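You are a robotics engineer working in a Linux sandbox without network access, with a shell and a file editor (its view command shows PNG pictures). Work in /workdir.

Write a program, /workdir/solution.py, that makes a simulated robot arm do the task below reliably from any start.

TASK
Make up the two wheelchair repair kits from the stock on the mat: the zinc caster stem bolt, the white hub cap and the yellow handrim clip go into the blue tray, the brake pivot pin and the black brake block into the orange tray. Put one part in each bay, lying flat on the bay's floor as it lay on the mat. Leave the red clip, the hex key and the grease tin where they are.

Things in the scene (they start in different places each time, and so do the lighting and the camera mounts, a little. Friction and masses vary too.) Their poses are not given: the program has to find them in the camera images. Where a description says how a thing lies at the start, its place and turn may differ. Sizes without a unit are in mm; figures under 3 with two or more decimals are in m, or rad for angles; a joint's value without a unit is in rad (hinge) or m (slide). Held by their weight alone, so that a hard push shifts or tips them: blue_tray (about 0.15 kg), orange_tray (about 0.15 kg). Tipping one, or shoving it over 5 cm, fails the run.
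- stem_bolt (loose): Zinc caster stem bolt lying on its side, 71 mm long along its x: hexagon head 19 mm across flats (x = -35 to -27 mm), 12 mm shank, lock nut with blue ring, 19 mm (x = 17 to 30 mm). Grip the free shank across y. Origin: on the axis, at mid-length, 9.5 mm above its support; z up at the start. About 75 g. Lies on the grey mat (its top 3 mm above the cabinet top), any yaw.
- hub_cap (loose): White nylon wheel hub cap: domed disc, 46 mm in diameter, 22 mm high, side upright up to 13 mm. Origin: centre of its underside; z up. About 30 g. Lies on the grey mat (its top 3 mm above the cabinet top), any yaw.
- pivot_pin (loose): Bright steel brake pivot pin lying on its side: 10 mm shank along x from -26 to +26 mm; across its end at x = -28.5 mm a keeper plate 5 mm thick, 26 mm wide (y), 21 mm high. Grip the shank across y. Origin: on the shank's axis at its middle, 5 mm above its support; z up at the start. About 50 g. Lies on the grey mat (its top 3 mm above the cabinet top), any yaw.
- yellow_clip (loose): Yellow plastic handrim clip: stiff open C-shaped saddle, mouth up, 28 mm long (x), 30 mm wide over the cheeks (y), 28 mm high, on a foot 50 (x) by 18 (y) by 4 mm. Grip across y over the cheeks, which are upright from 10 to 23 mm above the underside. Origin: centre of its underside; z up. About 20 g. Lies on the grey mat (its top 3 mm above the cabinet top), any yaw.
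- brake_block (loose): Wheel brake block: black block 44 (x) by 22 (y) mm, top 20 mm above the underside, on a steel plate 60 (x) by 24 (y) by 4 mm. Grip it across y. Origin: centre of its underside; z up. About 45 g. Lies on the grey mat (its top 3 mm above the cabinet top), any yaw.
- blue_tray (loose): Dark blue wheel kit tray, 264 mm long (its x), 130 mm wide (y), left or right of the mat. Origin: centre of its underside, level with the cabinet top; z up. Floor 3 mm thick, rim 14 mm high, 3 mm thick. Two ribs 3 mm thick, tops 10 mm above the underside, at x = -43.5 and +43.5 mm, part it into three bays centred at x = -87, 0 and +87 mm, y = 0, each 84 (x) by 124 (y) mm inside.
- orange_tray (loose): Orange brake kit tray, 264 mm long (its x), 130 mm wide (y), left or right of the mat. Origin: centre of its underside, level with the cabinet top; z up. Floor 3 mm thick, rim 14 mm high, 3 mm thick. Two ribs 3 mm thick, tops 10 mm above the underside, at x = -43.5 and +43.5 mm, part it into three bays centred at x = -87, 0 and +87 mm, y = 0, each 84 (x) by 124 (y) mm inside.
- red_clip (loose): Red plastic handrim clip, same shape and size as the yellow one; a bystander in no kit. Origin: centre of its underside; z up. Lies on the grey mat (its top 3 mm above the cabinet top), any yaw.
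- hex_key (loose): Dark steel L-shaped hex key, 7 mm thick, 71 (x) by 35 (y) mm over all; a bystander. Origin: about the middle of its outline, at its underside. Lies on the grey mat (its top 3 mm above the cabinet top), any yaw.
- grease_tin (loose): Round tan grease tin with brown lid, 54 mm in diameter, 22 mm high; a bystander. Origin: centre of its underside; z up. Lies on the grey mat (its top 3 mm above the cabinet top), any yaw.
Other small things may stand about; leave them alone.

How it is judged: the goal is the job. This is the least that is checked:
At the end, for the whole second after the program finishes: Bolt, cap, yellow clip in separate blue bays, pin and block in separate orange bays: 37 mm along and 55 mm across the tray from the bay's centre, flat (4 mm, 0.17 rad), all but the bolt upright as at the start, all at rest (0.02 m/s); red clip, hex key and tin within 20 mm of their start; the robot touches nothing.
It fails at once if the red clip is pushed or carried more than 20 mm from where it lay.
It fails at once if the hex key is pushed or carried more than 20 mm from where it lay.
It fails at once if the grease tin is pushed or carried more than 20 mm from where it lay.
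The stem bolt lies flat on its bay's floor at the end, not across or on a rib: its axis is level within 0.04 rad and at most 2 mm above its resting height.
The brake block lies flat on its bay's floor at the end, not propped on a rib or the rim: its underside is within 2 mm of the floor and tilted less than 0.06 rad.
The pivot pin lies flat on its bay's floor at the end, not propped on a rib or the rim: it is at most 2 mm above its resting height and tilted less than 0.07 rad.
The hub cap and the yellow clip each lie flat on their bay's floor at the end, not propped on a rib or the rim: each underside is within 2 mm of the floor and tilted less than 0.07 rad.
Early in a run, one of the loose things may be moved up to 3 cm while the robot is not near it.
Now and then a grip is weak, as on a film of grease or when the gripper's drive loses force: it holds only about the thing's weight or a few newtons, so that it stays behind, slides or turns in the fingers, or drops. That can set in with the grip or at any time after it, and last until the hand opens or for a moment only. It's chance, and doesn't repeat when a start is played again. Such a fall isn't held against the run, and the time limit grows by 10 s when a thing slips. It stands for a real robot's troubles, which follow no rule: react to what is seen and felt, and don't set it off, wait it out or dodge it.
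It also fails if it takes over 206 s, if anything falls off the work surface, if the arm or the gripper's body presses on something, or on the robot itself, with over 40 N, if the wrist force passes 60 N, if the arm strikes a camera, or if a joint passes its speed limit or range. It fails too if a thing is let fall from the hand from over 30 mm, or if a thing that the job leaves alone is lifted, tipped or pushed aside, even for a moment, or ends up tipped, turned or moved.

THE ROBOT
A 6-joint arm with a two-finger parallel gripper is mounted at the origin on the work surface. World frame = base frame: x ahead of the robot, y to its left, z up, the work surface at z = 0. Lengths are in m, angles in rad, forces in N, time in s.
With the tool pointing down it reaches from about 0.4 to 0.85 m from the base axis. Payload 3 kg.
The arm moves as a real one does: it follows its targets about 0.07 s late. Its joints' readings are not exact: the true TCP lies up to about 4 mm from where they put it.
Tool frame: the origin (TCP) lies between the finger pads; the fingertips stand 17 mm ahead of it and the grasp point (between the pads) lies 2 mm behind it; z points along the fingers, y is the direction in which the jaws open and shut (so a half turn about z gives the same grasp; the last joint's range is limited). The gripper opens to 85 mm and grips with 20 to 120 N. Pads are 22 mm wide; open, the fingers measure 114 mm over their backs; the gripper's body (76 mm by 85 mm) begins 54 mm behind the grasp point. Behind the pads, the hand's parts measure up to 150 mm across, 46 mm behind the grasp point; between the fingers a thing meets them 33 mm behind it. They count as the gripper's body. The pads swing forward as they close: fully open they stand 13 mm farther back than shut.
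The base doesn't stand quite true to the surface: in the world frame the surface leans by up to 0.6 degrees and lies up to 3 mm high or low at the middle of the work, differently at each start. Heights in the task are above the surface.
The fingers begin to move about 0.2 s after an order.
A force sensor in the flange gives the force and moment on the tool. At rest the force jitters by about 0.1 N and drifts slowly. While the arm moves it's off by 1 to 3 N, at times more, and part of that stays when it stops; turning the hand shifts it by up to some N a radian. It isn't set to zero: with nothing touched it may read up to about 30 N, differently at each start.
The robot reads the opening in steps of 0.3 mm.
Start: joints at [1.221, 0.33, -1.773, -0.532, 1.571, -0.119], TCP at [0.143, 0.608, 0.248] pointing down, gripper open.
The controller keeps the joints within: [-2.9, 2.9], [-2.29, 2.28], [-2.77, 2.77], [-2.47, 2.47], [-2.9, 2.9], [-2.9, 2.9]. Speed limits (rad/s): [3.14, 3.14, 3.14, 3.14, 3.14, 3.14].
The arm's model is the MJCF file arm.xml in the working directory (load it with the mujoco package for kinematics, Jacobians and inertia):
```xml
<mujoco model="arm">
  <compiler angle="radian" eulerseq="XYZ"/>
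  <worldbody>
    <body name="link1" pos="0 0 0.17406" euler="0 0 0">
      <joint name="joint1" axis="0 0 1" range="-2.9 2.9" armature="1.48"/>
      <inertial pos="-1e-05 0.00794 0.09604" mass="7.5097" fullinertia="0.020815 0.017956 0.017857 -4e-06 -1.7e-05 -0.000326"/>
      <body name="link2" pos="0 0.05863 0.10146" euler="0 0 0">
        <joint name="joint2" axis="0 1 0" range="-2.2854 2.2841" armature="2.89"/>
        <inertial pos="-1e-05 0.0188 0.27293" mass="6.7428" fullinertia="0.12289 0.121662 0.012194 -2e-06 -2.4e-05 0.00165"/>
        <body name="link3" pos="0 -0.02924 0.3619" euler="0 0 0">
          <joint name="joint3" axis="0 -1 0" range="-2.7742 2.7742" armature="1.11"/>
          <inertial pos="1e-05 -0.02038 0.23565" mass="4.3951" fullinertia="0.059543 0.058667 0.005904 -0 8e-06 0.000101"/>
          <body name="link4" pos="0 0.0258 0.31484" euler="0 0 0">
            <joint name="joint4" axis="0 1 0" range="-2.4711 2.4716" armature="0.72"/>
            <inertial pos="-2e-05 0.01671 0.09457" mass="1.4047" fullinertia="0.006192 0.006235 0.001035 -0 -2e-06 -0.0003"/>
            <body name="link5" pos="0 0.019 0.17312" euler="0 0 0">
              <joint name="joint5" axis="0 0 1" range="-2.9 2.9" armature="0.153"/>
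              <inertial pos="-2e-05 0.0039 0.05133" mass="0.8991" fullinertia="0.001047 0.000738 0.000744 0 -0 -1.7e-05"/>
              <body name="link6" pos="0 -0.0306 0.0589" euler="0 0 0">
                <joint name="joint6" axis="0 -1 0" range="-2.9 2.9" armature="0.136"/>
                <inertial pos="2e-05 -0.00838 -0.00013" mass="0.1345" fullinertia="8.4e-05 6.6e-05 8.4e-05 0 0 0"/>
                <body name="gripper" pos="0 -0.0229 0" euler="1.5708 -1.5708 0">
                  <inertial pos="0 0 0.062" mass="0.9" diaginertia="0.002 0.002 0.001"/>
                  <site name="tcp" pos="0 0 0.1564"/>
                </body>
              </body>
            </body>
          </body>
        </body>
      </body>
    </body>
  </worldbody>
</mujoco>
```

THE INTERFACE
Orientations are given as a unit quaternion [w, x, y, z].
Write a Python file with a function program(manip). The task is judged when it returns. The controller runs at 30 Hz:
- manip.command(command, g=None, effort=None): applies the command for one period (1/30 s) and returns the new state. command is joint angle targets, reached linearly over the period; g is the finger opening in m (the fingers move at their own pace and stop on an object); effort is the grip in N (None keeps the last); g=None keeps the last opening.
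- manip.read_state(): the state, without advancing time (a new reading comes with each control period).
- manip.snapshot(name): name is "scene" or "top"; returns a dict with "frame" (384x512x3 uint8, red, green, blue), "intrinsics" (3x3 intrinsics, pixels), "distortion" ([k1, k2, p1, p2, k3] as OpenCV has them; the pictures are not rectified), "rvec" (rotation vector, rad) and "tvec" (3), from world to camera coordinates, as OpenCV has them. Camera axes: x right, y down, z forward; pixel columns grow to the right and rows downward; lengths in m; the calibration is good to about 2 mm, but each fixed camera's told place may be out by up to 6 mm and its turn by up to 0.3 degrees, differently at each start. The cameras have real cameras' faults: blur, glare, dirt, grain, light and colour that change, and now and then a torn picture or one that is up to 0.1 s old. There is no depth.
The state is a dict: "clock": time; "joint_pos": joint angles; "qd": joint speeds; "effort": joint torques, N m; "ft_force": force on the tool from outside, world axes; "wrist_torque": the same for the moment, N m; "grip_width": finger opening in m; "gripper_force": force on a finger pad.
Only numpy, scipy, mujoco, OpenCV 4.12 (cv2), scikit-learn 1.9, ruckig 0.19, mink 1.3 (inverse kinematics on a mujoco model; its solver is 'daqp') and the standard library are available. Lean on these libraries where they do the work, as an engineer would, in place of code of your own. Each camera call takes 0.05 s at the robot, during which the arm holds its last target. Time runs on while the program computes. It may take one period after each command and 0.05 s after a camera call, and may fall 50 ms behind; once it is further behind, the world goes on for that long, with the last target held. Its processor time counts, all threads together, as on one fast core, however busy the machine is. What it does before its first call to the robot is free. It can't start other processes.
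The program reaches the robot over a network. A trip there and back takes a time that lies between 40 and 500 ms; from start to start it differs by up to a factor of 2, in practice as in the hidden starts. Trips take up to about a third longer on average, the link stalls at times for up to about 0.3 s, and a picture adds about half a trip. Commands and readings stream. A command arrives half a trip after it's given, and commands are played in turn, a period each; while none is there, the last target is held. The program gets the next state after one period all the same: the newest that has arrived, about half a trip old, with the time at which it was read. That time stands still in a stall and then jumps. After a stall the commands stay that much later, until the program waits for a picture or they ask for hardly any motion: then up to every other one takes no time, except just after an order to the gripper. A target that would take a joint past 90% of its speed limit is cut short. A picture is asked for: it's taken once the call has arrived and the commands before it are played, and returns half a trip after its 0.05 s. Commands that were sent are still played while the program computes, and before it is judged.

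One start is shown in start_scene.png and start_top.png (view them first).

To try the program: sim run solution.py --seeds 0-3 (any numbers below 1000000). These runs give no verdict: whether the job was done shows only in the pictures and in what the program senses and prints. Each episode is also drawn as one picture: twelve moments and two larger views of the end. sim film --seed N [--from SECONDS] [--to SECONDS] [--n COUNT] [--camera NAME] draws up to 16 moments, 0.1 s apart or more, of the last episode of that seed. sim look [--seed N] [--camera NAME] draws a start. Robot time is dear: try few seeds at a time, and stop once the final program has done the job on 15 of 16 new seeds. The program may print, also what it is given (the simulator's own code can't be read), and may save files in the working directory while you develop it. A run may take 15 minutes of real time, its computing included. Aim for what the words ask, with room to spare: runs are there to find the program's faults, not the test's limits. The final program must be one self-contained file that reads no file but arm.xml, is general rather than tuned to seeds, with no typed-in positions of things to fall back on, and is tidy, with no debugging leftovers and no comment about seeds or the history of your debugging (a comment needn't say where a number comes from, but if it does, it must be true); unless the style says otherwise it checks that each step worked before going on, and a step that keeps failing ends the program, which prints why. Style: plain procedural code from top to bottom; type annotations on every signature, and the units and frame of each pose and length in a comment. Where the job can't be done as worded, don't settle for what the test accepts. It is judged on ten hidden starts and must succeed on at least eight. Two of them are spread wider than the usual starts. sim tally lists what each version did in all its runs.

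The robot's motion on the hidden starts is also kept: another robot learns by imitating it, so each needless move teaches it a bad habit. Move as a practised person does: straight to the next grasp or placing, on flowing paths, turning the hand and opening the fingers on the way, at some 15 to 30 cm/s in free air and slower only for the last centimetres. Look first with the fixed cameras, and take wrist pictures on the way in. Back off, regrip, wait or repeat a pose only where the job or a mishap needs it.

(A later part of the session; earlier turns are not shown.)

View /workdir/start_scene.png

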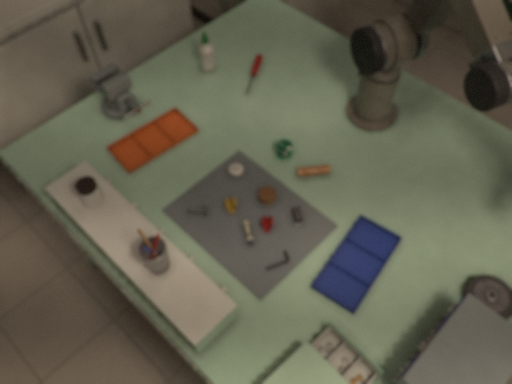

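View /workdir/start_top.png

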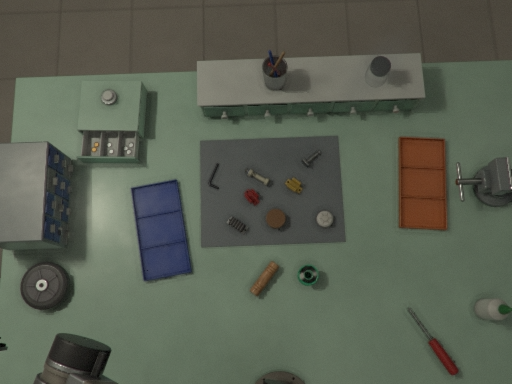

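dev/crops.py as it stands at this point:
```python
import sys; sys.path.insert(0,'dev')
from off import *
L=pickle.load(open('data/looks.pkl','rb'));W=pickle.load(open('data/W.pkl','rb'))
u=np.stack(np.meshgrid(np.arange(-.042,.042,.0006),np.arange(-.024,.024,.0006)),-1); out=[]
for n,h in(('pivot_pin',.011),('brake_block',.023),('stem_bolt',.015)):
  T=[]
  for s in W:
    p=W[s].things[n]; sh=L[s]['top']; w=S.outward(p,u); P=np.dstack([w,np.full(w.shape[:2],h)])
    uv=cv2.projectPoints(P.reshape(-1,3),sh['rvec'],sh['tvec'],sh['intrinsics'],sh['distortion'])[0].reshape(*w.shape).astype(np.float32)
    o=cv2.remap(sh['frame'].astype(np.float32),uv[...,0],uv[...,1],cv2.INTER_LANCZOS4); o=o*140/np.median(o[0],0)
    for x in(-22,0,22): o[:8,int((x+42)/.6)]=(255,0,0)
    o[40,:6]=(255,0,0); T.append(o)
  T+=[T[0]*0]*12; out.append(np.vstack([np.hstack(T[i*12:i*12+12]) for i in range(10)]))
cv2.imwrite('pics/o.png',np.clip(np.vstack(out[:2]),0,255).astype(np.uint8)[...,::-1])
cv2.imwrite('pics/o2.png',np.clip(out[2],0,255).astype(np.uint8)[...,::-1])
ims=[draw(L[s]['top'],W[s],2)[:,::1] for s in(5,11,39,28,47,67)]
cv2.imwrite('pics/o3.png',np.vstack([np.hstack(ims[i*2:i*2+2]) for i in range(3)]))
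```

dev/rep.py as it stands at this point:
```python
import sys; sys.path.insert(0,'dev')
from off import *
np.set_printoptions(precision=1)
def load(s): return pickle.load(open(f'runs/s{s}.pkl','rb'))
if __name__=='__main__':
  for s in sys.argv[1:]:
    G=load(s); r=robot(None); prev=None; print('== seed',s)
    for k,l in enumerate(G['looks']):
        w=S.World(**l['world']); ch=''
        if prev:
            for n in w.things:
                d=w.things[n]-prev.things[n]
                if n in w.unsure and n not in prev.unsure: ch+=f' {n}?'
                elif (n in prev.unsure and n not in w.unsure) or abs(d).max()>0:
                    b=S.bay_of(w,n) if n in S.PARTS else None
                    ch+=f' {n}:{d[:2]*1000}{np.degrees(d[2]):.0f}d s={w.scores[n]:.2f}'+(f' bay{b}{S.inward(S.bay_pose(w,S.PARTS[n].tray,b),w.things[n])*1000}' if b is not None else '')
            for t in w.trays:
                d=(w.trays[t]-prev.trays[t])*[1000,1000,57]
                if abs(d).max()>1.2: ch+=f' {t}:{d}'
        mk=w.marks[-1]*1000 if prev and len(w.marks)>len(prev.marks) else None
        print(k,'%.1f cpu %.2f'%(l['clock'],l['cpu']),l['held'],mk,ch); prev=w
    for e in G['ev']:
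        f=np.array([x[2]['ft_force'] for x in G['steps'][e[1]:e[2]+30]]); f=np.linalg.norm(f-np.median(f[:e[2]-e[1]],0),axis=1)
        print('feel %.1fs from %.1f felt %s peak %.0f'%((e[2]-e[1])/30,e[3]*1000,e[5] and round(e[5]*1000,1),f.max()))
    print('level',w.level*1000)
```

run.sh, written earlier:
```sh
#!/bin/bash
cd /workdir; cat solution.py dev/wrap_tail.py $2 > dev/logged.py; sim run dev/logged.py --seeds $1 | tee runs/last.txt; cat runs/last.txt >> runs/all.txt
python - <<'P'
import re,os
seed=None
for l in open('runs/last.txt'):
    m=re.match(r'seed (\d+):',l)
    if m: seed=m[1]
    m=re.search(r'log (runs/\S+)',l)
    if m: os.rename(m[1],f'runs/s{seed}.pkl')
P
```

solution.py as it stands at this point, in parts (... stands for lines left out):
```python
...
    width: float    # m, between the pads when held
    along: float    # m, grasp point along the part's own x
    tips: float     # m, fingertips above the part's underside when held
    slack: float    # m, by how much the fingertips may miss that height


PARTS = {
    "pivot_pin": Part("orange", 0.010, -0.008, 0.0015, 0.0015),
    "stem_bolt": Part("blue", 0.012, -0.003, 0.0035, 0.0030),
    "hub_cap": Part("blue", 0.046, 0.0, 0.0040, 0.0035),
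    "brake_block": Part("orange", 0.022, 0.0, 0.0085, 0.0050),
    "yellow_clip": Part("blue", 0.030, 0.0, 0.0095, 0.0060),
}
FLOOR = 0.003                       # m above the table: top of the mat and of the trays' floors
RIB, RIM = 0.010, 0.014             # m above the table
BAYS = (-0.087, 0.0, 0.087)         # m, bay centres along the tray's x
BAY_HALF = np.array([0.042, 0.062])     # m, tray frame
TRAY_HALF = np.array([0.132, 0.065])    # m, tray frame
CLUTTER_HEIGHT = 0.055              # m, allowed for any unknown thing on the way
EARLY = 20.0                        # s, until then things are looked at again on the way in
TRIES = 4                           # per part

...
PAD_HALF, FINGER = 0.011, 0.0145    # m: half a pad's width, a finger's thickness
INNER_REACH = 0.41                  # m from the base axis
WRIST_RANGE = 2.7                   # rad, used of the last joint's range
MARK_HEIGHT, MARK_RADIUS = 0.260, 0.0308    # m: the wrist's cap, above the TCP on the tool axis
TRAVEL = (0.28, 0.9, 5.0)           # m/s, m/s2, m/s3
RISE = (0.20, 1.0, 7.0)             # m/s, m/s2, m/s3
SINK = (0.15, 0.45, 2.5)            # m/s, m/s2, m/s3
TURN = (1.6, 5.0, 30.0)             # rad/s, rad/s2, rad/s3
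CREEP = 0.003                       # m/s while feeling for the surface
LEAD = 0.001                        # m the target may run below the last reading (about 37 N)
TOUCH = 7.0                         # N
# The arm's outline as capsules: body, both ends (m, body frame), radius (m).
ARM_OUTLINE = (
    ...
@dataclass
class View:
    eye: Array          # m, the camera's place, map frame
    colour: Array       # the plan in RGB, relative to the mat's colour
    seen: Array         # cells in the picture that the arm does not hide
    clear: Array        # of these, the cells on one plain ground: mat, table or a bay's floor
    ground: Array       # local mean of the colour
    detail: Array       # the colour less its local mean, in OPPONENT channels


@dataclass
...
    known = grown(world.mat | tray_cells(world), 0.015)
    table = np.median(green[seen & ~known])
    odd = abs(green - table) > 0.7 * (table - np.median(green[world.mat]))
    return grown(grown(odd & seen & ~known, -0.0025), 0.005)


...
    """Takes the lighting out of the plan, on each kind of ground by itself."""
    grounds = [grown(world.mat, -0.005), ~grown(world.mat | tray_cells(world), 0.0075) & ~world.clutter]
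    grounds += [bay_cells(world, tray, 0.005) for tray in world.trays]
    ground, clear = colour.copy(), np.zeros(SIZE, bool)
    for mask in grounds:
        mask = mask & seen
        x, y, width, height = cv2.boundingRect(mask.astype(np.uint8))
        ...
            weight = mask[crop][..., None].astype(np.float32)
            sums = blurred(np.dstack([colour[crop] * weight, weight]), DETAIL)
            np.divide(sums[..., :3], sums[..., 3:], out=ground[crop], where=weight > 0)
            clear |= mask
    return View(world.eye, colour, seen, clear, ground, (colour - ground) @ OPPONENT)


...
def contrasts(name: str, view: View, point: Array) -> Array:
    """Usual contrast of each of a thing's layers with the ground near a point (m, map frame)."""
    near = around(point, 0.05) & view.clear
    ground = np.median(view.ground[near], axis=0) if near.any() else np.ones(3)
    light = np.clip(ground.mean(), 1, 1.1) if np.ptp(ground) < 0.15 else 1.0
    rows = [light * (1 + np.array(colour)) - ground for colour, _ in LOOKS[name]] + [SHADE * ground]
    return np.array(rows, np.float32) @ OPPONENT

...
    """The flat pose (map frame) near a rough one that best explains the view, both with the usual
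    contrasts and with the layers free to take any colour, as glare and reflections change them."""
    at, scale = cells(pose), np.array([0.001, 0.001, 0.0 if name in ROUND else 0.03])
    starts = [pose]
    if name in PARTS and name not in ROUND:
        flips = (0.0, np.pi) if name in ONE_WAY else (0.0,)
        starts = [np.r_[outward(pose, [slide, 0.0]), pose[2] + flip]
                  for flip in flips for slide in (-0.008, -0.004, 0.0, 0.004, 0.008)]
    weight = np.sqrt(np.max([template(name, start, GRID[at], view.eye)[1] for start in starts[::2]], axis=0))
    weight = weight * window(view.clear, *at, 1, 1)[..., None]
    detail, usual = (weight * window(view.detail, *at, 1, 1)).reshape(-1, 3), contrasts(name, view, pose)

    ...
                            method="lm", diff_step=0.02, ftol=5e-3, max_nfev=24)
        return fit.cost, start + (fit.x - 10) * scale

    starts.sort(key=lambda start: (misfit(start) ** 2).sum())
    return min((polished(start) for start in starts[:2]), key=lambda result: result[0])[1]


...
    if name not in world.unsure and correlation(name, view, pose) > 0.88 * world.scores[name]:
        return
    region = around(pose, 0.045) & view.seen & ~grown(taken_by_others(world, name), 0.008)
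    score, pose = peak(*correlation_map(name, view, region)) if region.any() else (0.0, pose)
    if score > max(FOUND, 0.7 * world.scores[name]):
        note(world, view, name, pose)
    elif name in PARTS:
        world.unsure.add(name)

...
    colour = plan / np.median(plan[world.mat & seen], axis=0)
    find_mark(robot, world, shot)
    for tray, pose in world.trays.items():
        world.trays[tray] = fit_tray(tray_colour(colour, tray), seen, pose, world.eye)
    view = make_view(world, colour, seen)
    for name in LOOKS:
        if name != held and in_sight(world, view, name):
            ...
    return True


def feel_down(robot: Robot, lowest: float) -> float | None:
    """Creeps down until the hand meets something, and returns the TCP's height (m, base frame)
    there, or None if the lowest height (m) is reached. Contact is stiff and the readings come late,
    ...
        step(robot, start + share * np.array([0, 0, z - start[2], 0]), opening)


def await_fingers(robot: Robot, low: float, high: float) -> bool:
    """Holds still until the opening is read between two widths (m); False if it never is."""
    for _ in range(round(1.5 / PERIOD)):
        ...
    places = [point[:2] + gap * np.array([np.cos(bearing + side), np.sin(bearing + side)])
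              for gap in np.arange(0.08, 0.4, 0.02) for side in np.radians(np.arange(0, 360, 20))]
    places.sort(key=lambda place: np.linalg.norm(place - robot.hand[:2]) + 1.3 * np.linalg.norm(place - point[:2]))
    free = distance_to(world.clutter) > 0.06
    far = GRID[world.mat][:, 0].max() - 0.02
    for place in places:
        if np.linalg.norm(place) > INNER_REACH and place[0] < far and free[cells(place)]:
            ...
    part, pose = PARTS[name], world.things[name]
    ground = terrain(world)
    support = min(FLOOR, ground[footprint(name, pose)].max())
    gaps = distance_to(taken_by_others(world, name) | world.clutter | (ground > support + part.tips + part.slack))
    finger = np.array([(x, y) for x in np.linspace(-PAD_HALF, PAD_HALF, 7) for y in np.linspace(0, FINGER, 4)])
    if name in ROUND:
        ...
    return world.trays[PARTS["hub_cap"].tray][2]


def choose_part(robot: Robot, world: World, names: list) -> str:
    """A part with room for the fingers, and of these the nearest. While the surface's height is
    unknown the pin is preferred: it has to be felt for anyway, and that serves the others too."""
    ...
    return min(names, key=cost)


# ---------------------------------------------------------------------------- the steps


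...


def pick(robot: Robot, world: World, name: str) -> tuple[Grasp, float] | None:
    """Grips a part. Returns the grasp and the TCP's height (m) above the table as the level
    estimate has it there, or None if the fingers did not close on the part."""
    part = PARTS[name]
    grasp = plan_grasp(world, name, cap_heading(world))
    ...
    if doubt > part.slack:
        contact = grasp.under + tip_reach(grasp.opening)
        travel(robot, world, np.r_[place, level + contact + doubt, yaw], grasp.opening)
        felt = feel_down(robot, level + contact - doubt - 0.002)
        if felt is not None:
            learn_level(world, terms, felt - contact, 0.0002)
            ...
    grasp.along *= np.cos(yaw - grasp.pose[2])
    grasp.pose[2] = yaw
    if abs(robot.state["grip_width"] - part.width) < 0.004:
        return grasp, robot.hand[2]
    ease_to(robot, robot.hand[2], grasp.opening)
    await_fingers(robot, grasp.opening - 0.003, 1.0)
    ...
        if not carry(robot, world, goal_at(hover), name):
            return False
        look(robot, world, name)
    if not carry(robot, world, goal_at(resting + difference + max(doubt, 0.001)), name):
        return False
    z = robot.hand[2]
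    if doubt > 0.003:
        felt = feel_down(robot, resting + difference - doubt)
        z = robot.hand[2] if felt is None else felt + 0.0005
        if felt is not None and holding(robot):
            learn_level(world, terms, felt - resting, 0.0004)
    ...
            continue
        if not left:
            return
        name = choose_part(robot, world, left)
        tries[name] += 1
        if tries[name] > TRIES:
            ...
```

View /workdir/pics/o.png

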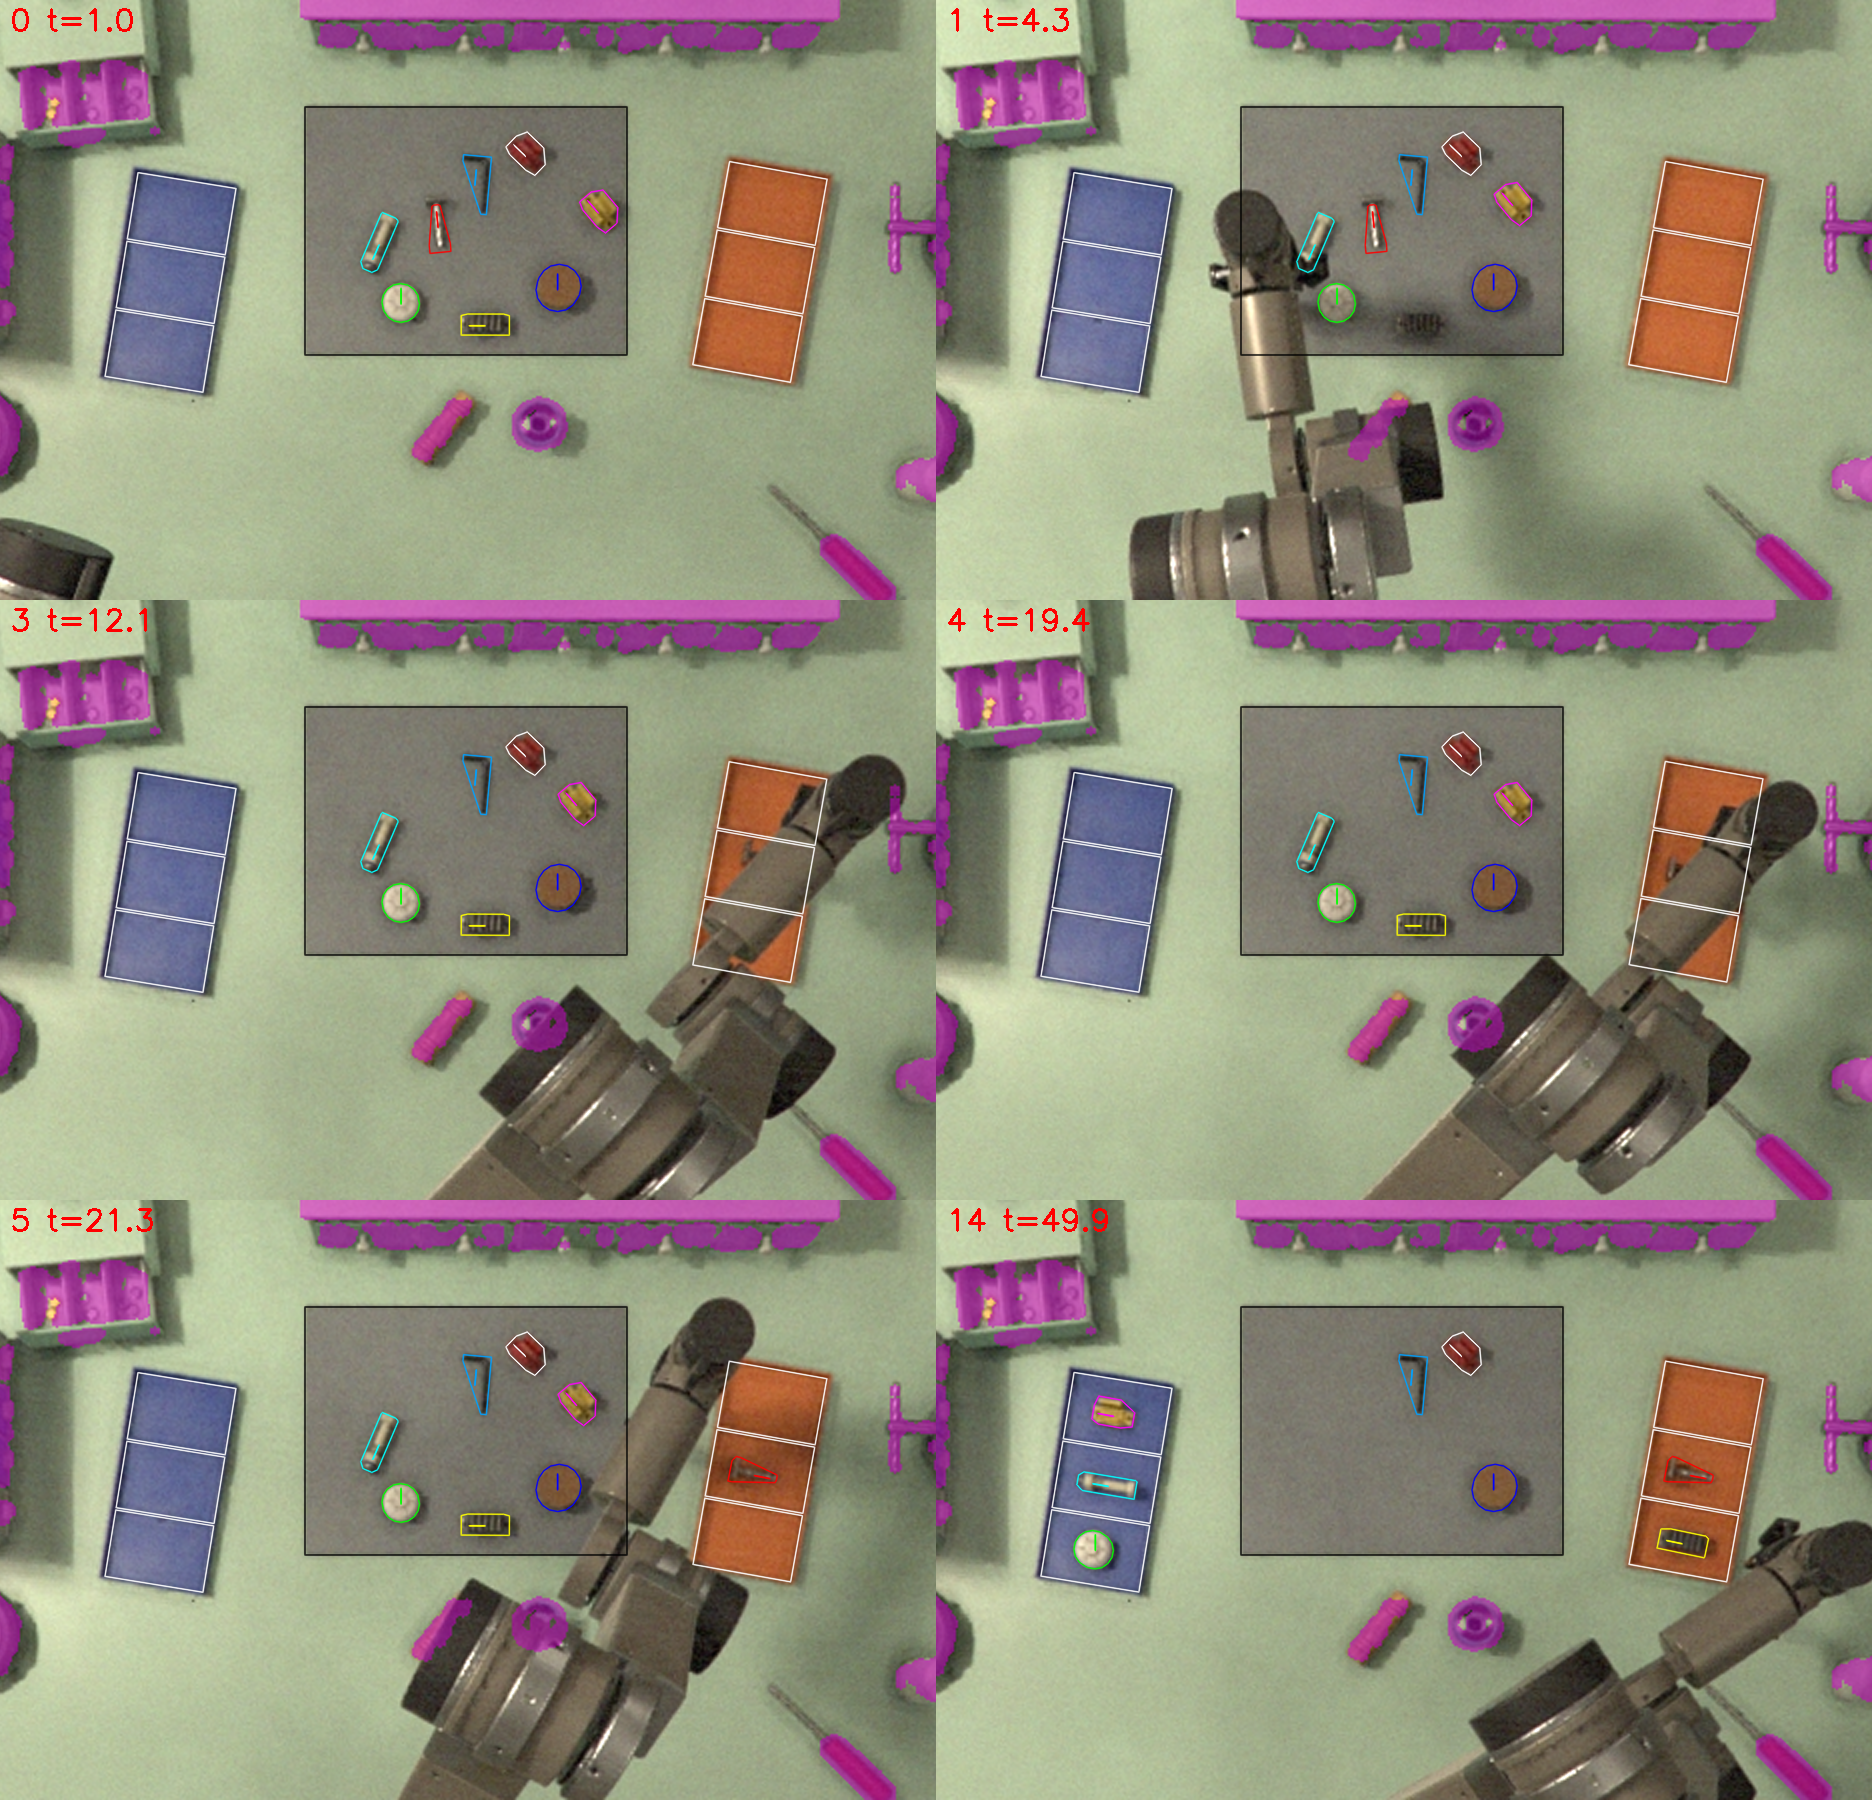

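```bash
cd /workdir; python - <<'E'
s=open('solution.py').read()
def R(a,b,n=1):
    global s
    assert s.count(a)==n,(a,s.count(a)); s=s.replace(a,b)
R('''    slack: float    # m, by how much the fingertips may miss that height


PARTS = {
    "pivot_pin": Part("orange", 0.010, -0.008, 0.0015, 0.0015),
    "stem_bolt": Part("blue", 0.012, -0.003, 0.0035, 0.0030),
    "hub_cap": Part("blue", 0.046, 0.0, 0.0040, 0.0035),
    "brake_block": Part("orange", 0.022, 0.0, 0.0085, 0.0050),
    "yellow_clip": Part("blue", 0.030, 0.0, 0.0095, 0.0060),
}''','''    slack: float    # m, by how much the fingertips may miss that height
    give: float     # m, how far it may safely be pressed past the floor when set down


# In the preferred order: the block can be taken before any height is known, and setting it down
# shows how the surface leans; feeling for the mat at the thin pin then serves all the rest.
PARTS = {
    "brake_block": Part("orange", 0.022, 0.0, 0.0090, 0.0078, 0.0020),
    "pivot_pin": Part("orange", 0.010, -0.008, 0.0017, 0.0015, 0.0009),
    "yellow_clip": Part("blue", 0.030, 0.0, 0.0100, 0.0080, 0.0020),
    "hub_cap": Part("blue", 0.046, 0.0, 0.0050, 0.0046, 0.0015),
    "stem_bolt": Part("blue", 0.012, -0.003, 0.0042, 0.0042, 0.0015),
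}''')
R('''CREEP = 0.003                       # m/s while feeling for the surface
LEAD = 0.001                        # m the target may run below the last reading (about 37 N)
''','''GIVE = 0.0009                       # m the bare fingertips may be pressed past a surface (about 35 N)
CREEP = 2.6                         # 1/s: speed while feeling for a surface, per m of give
BLIND = 0.0045                      # m of doubt in the floor's height up to which it is not felt for
''')
# lighting
R('''    ground: Array       # local mean of the colour
''','''    ground: Array       # local mean of the colour
    light: Array        # its brightness relative to the rest of that kind of ground
''')
R('''    ground, clear = colour.copy(), np.zeros(SIZE, bool)
''','''    ground, light, clear = colour.copy(), np.ones(SIZE, np.float32), np.zeros(SIZE, bool)
''')
R('''            clear |= mask
    return View(world.eye, colour, seen, clear, ground, (colour - ground) @ OPPONENT)''','''            brightness = ground[mask].sum(axis=1)
            light[mask] = brightness / np.median(brightness[::5])
            clear |= mask
    return View(world.eye, seen, clear, ground, light, (colour - ground) @ OPPONENT)''')
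R('''    colour: Array       # the plan in RGB, relative to the mat's colour
''','')
R("# local mean of the colour\n","# local mean of the plan's RGB, relative to the mat's\n")
R('''    ground = np.median(view.ground[near], axis=0) if near.any() else np.ones(3)
    light = np.clip(ground.mean(), 1, 1.1) if np.ptp(ground) < 0.15 else 1.0
''','''    ground, light = (np.median(view.ground[near], axis=0), np.median(view.light[near])) if near.any() else (np.ones(3), 1)
''')
# refine: both flips
R('''    starts = [pose]
    if name in PARTS and name not in ROUND:
        flips = (0.0, np.pi) if name in ONE_WAY else (0.0,)
        starts = [np.r_[outward(pose, [slide, 0.0]), pose[2] + flip]
                  for flip in flips for slide in (-0.008, -0.004, 0.0, 0.004, 0.008)]
    weight = np.sqrt(np.max([template(name, start, GRID[at], view.eye)[1] for start in starts[::2]], axis=0))
''','''    groups = [[pose]]
    if name in PARTS and name in ONE_WAY:
        groups = [[np.r_[outward(pose, [slide, 0.0]), pose[2] + flip] for slide in (-0.008, -0.004, 0.0, 0.004, 0.008)]
                  for flip in (0.0, np.pi)]
    elif name == "brake_block":
        groups = [[np.r_[outward(pose, [slide, side]), pose[2] + turn] for side in (-0.004, 0.0, 0.004)
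                   for turn in (-0.15, 0.0, 0.15)] for slide in (-0.008, 0.0, 0.008)]
    weight = np.sqrt(np.max([template(name, start, GRID[at], view.eye)[1] for group in groups for start in group[::4]], axis=0))
''')
R('''    starts.sort(key=lambda start: (misfit(start) ** 2).sum())
    return min((polished(start) for start in starts[:2]), key=lambda result: result[0])[1]''','''    starts = [min(group, key=lambda start: (misfit(start) ** 2).sum()) for group in groups]
    return min(map(polished, starts), key=lambda result: result[0])[1]''')
R('''    score, pose = peak(*correlation_map(name, view, region)) if region.any() else (0.0, pose)
    if score > max(FOUND, 0.7 * world.scores[name]):
        note(world, view, name, pose)
''','''    score, match = peak(*correlation_map(name, view, region)) if region.any() else (0.0, pose)
    in_place = np.linalg.norm(match[:2] - pose[:2]) < 0.01
    if score > max(FOUND, (0.5 if in_place else 0.7) * world.scores[name]):
        note(world, view, name, match)
''')
R('''        world.trays[tray] = fit_tray(tray_colour(colour, tray), seen, pose, world.eye)
''','''        fitted = fit_tray(tray_colour(colour, tray), seen, pose, world.eye)
        corners = [outward(option, rectangle(TRAY_HALF)) for option in (pose, fitted)]
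        if seen[covered(corners[1:])].mean() > 0.95 or abs(corners[1] - corners[0]).max() > 0.005:
            world.trays[tray] = fitted
''')
R('''    return grown(grown(odd & seen & ~known, -0.0025), 0.005)''','''    light = np.log(plan[..., 1])
    edges = abs(blurred(light, 0.002) - blurred(light, 0.005)) > 0.04     # glare on the table has none
    return grown(grown(odd & seen & ~known, -0.0025) & grown(edges, 0.02), 0.005)''')
a=s.index('def feel_down'); b=s.index('def await_fingers')
s=s[:a]+'''def feel_down(robot: Robot, lowest: float, give: float) -> float | None:
    """Creeps down until the hand meets something, and returns the TCP's height (m, base frame)
    there, or None if the lowest height (m) is reached. Contact is stiff and the readings come late,
    so the target never runs more than the give (m) below the last reading."""
    top = robot.hand[2]
    forces, heights = [robot.state["ft_force"][2]], [hand_at(robot, robot.state["joint_pos"])[2]]
    while len(forces) < 12 / PERIOD and heights[-1] > lowest:
        z = min(robot.hand[2], max(robot.hand[2] - CREEP * give * PERIOD, min(heights[-1], top) - give))
        step(robot, np.r_[robot.hand[:2], z, robot.hand[3]])
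        forces.append(robot.state["ft_force"][2])
        heights.append(hand_at(robot, robot.state["joint_pos"])[2])
        rise = np.array(forces) - np.median(forces)
        if rise[-2:].min() > TOUCH:
            return heights[np.flatnonzero(rise < TOUCH / 3)[-1] + 1]
    return None


def ease_to(robot: Robot, z: float, opening: float) -> None:
    """Eases the TCP to a height (m, base frame) close by, then orders an opening (m)."""
    start = robot.hand
    if abs(z - start[2]) > 0.0001:
        for share in ramp(z - start[2], RISE):
            step(robot, start + share * np.array([0, 0, z - start[2], 0]))
    step(robot, robot.hand, opening)


'''+s[b:]
R('''    free = distance_to(world.clutter) > 0.06
''','''    free = covered([GRID[world.mat | tray_cells(world)]]) & (distance_to(world.clutter) > 0.06)
''')
a=s.index('def choose_part'); b=s.index('# ---------------------------------------------------------------------------- the steps')
s=s[:a]+'''def choose_part(world: World, names: list) -> str:
    """The first of the parts that leaves the fingers good room, or else the one with the most."""
    rooms = {}
    for name in names:
        rooms[name] = plan_grasp(world, name, cap_heading(world)).room
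        if rooms[name] > 0.007:
            return name
    return max(rooms, key=rooms.get)


'''+s[b:]
R("choose_part(robot, world, left)","choose_part(world, left)")
R("felt = feel_down(robot, level + contact - doubt - 0.002)","felt = feel_down(robot, level + contact - doubt - 0.002, GIVE)")
R("return grasp, robot.hand[2]",'return grasp, hand_at(robot, robot.state["joint_pos"])[2]')
R('''    """Grips a part. Returns the grasp and the TCP's height (m) above the table as the level
    estimate has it there, or None if the fingers did not close on the part."""''','''    """Grips a part. Returns the grasp and the TCP's height (m, base frame), or None if the fingers
    did not close on the part."""''')
R("goal_at(resting + difference + max(doubt, 0.001))","goal_at(resting + difference + max(doubt - part.give, 0.001))")
R('''    if doubt > 0.003:
        felt = feel_down(robot, resting + difference - doubt)
''','''    if doubt > BLIND:
        felt = feel_down(robot, resting + difference - doubt + part.give, part.give)
''')
R("(ground > support + part.tips + part.slack)","(ground > support + part.tips + part.slack - 0.002) & (ground > FLOOR)")
R("EARLY = 20.0 ","EARLY = 14.0 ")
R("MARK_HEIGHT, MARK_RADIUS = 0.260,","MARK_HEIGHT, MARK_RADIUS = 0.267,")
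open('solution.py','w').write(s)
E
OMP_NUM_THREADS=1 python dev/off.py | tail -12; python dev/crops.py; cat > dev/resurvey.py <<'E'
import sys; sys.path.insert(0,'dev')
from rep import *
for s in sys.argv[1:]:
    G=load(s); l=G['looks'][0]; w=S.survey(robot(l['shot'])); old=l['world']['things']
    print(s,{n:((w.things[n]-old[n])*[1000,1000,57.3]).round().tolist() for n in S.PARTS})
E
python dev/resurvey.py 1 2
cat > dev/slip_tail.py <<'E'
def make_up_kits(robot):
    world=survey(robot)
    for name in ('brake_block','hub_cap','stem_bolt'):
        g,z=pick(robot,world,name); part=PARTS[name]
        ease_to(robot,z+0.006,None)
        for i in range(20): step(robot,robot.hand)
        f0=robot.state['ft_force'].copy(); out=[]
        for i in range(120):
            read=hand_at(robot,robot.state['joint_pos'])[2]
            zz=max(robot.hand[2]-0.0002,read-0.002,z-part.tips*0.5)
            step(robot,np.r_[robot.hand[:2],zz,robot.hand[3]])
            if i%4==0: out.append('%.1f:%.0f'%((read-z)*1000,np.linalg.norm(robot.state['ft_force']-f0)))
            if i>80: break
        print(name,*out)
        ease_to(robot,z,part.width+0.012); await_fingers(robot,part.width+0.004,1)
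E
dev/run.sh 3 dev/slip_tail.py
```

View /workdir/pics/o.png

```text
68 [ 415. -200.] [725. 200.] [0.81 0.85 0.92 0.63 0.8  0.78 0.78 0.93] [ 4.24 12.    6.25 12.   11.74] 0.75
71 [ 415. -200.] [725. 200.] [0.82 0.88 0.91 0.22 0.85 0.84 0.81 0.91] [12.   11.74 11.   12.    9.  ] 0.74
74 [ 415. -200.] [725. 200.] [0.89 0.86 0.9  0.48 0.82 0.83 0.79 0.87] [12.   11.24  9.25 12.   12.  ] 0.74
75 [ 415. -200.] [725. 200.] [0.85 0.85 0.88 0.46 0.81 0.81 0.81 0.92] [ 8.75 12.   12.   11.74 12.  ] 0.82
79 [ 415. -200.] [725. 200.] [0.26 0.86 0.91 0.65 0.79 0.81 0.77 0.91] [12. 12. 12. 12. 12.] 0.83
106 [ 415. -200.] [725. 200.] [0.8  0.89 0.87 0.8  0.83 0.82 0.77 0.87] [12. 12.  5. 12. 12.] 0.76
107 [ 415. -200.] [725. 200.] [0.82 0.87 0.85 0.74 0.86 0.85 0.76 0.93] [11.25 12.    6.   12.   12.  ] 0.73
108 [ 415. -200.] [725. 200.] [0.83 0.78 0.82 0.2  0.8  0.8  0.75 0.88] [12. 12. 12. 12. 12.] 0.80
112 [ 415. -200.] [725. 200.] [0.86 0.87 0.91 0.76 0.79 0.82 0.82 0.91] [12. 12.  5. 12. 12.] 0.75
[ 0.81  0.87  0.89  0.73  0.81  0.83  0.79  0.91 12.   12.   12.   12.   12.    0.78]
[ 0.26  0.78  0.79  0.16  0.69  0.65  0.67  0.76  4.24  7.74  4.   11.    6.25  0.62]
[ 0.37  0.27 -0.2 ] [0.63 0.45 0.2 ]
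1 {'brake_block': [0.0, 0.0, 0.0], 'pivot_pin': [-0.0, 0.0, 0.0], 'yellow_clip': [0.0, -0.0, -0.0], 'hub_cap': [-0.0, 0.0, 0.0], 'stem_bolt': [0.0, -0.0, -0.0]}
2 {'brake_block': [-0.0, -0.0, 1.0], 'pivot_pin': [1.0, 0.0, 180.0], 'yellow_clip': [-0.0, 0.0, 0.0], 'hub_cap': [0.0, -0.0, 0.0], 'stem_bolt': [0.0, -0.0, -0.0]}
seed 3: stopped at 26.35 s: the force at the wrist passed 60 N (26.35 s, 0.67 s of it while the program computed)
  peaks (forces smoothed over 0.04 s; joint_speed as a share of its limit): {'wrist_N': 63.05, 'joint_speed': 0.64}
  printed:
      6.2 s  brake_block: gripped at 21.5 mm
    brake_block 6.5:0 6.7:0 6.7:0 6.7:0 6.7:1 6.2:1 6.2:1 6.1:1 5.1:1 4.7:0 4.3:1 3.5:1 2.7:1 2.1:1 1.7:1 0.5:1 0.1:4 -0.5:3 -1.9:3 -2.3:3 -3.1:3
     19.4 s  hub_cap: gripped at 44.6 mm
    hub_cap 5.7:0 5.7:0 5.7:0 5.7:0 5.7:0 5.7:0 5.7:0 4.8:1 3.8:1 3.4:1 2.5:1 1.5:1 0.8:1 0.1:3 0.0:9 -0.0:15 -0.1:19 -0.1:20 -0.1:20 -0.1:20 -0.1:19
    log runs/r223710217.pkl
seed 3 drawn, picture: /workdir/pics/film_7_3.png
1 run
```

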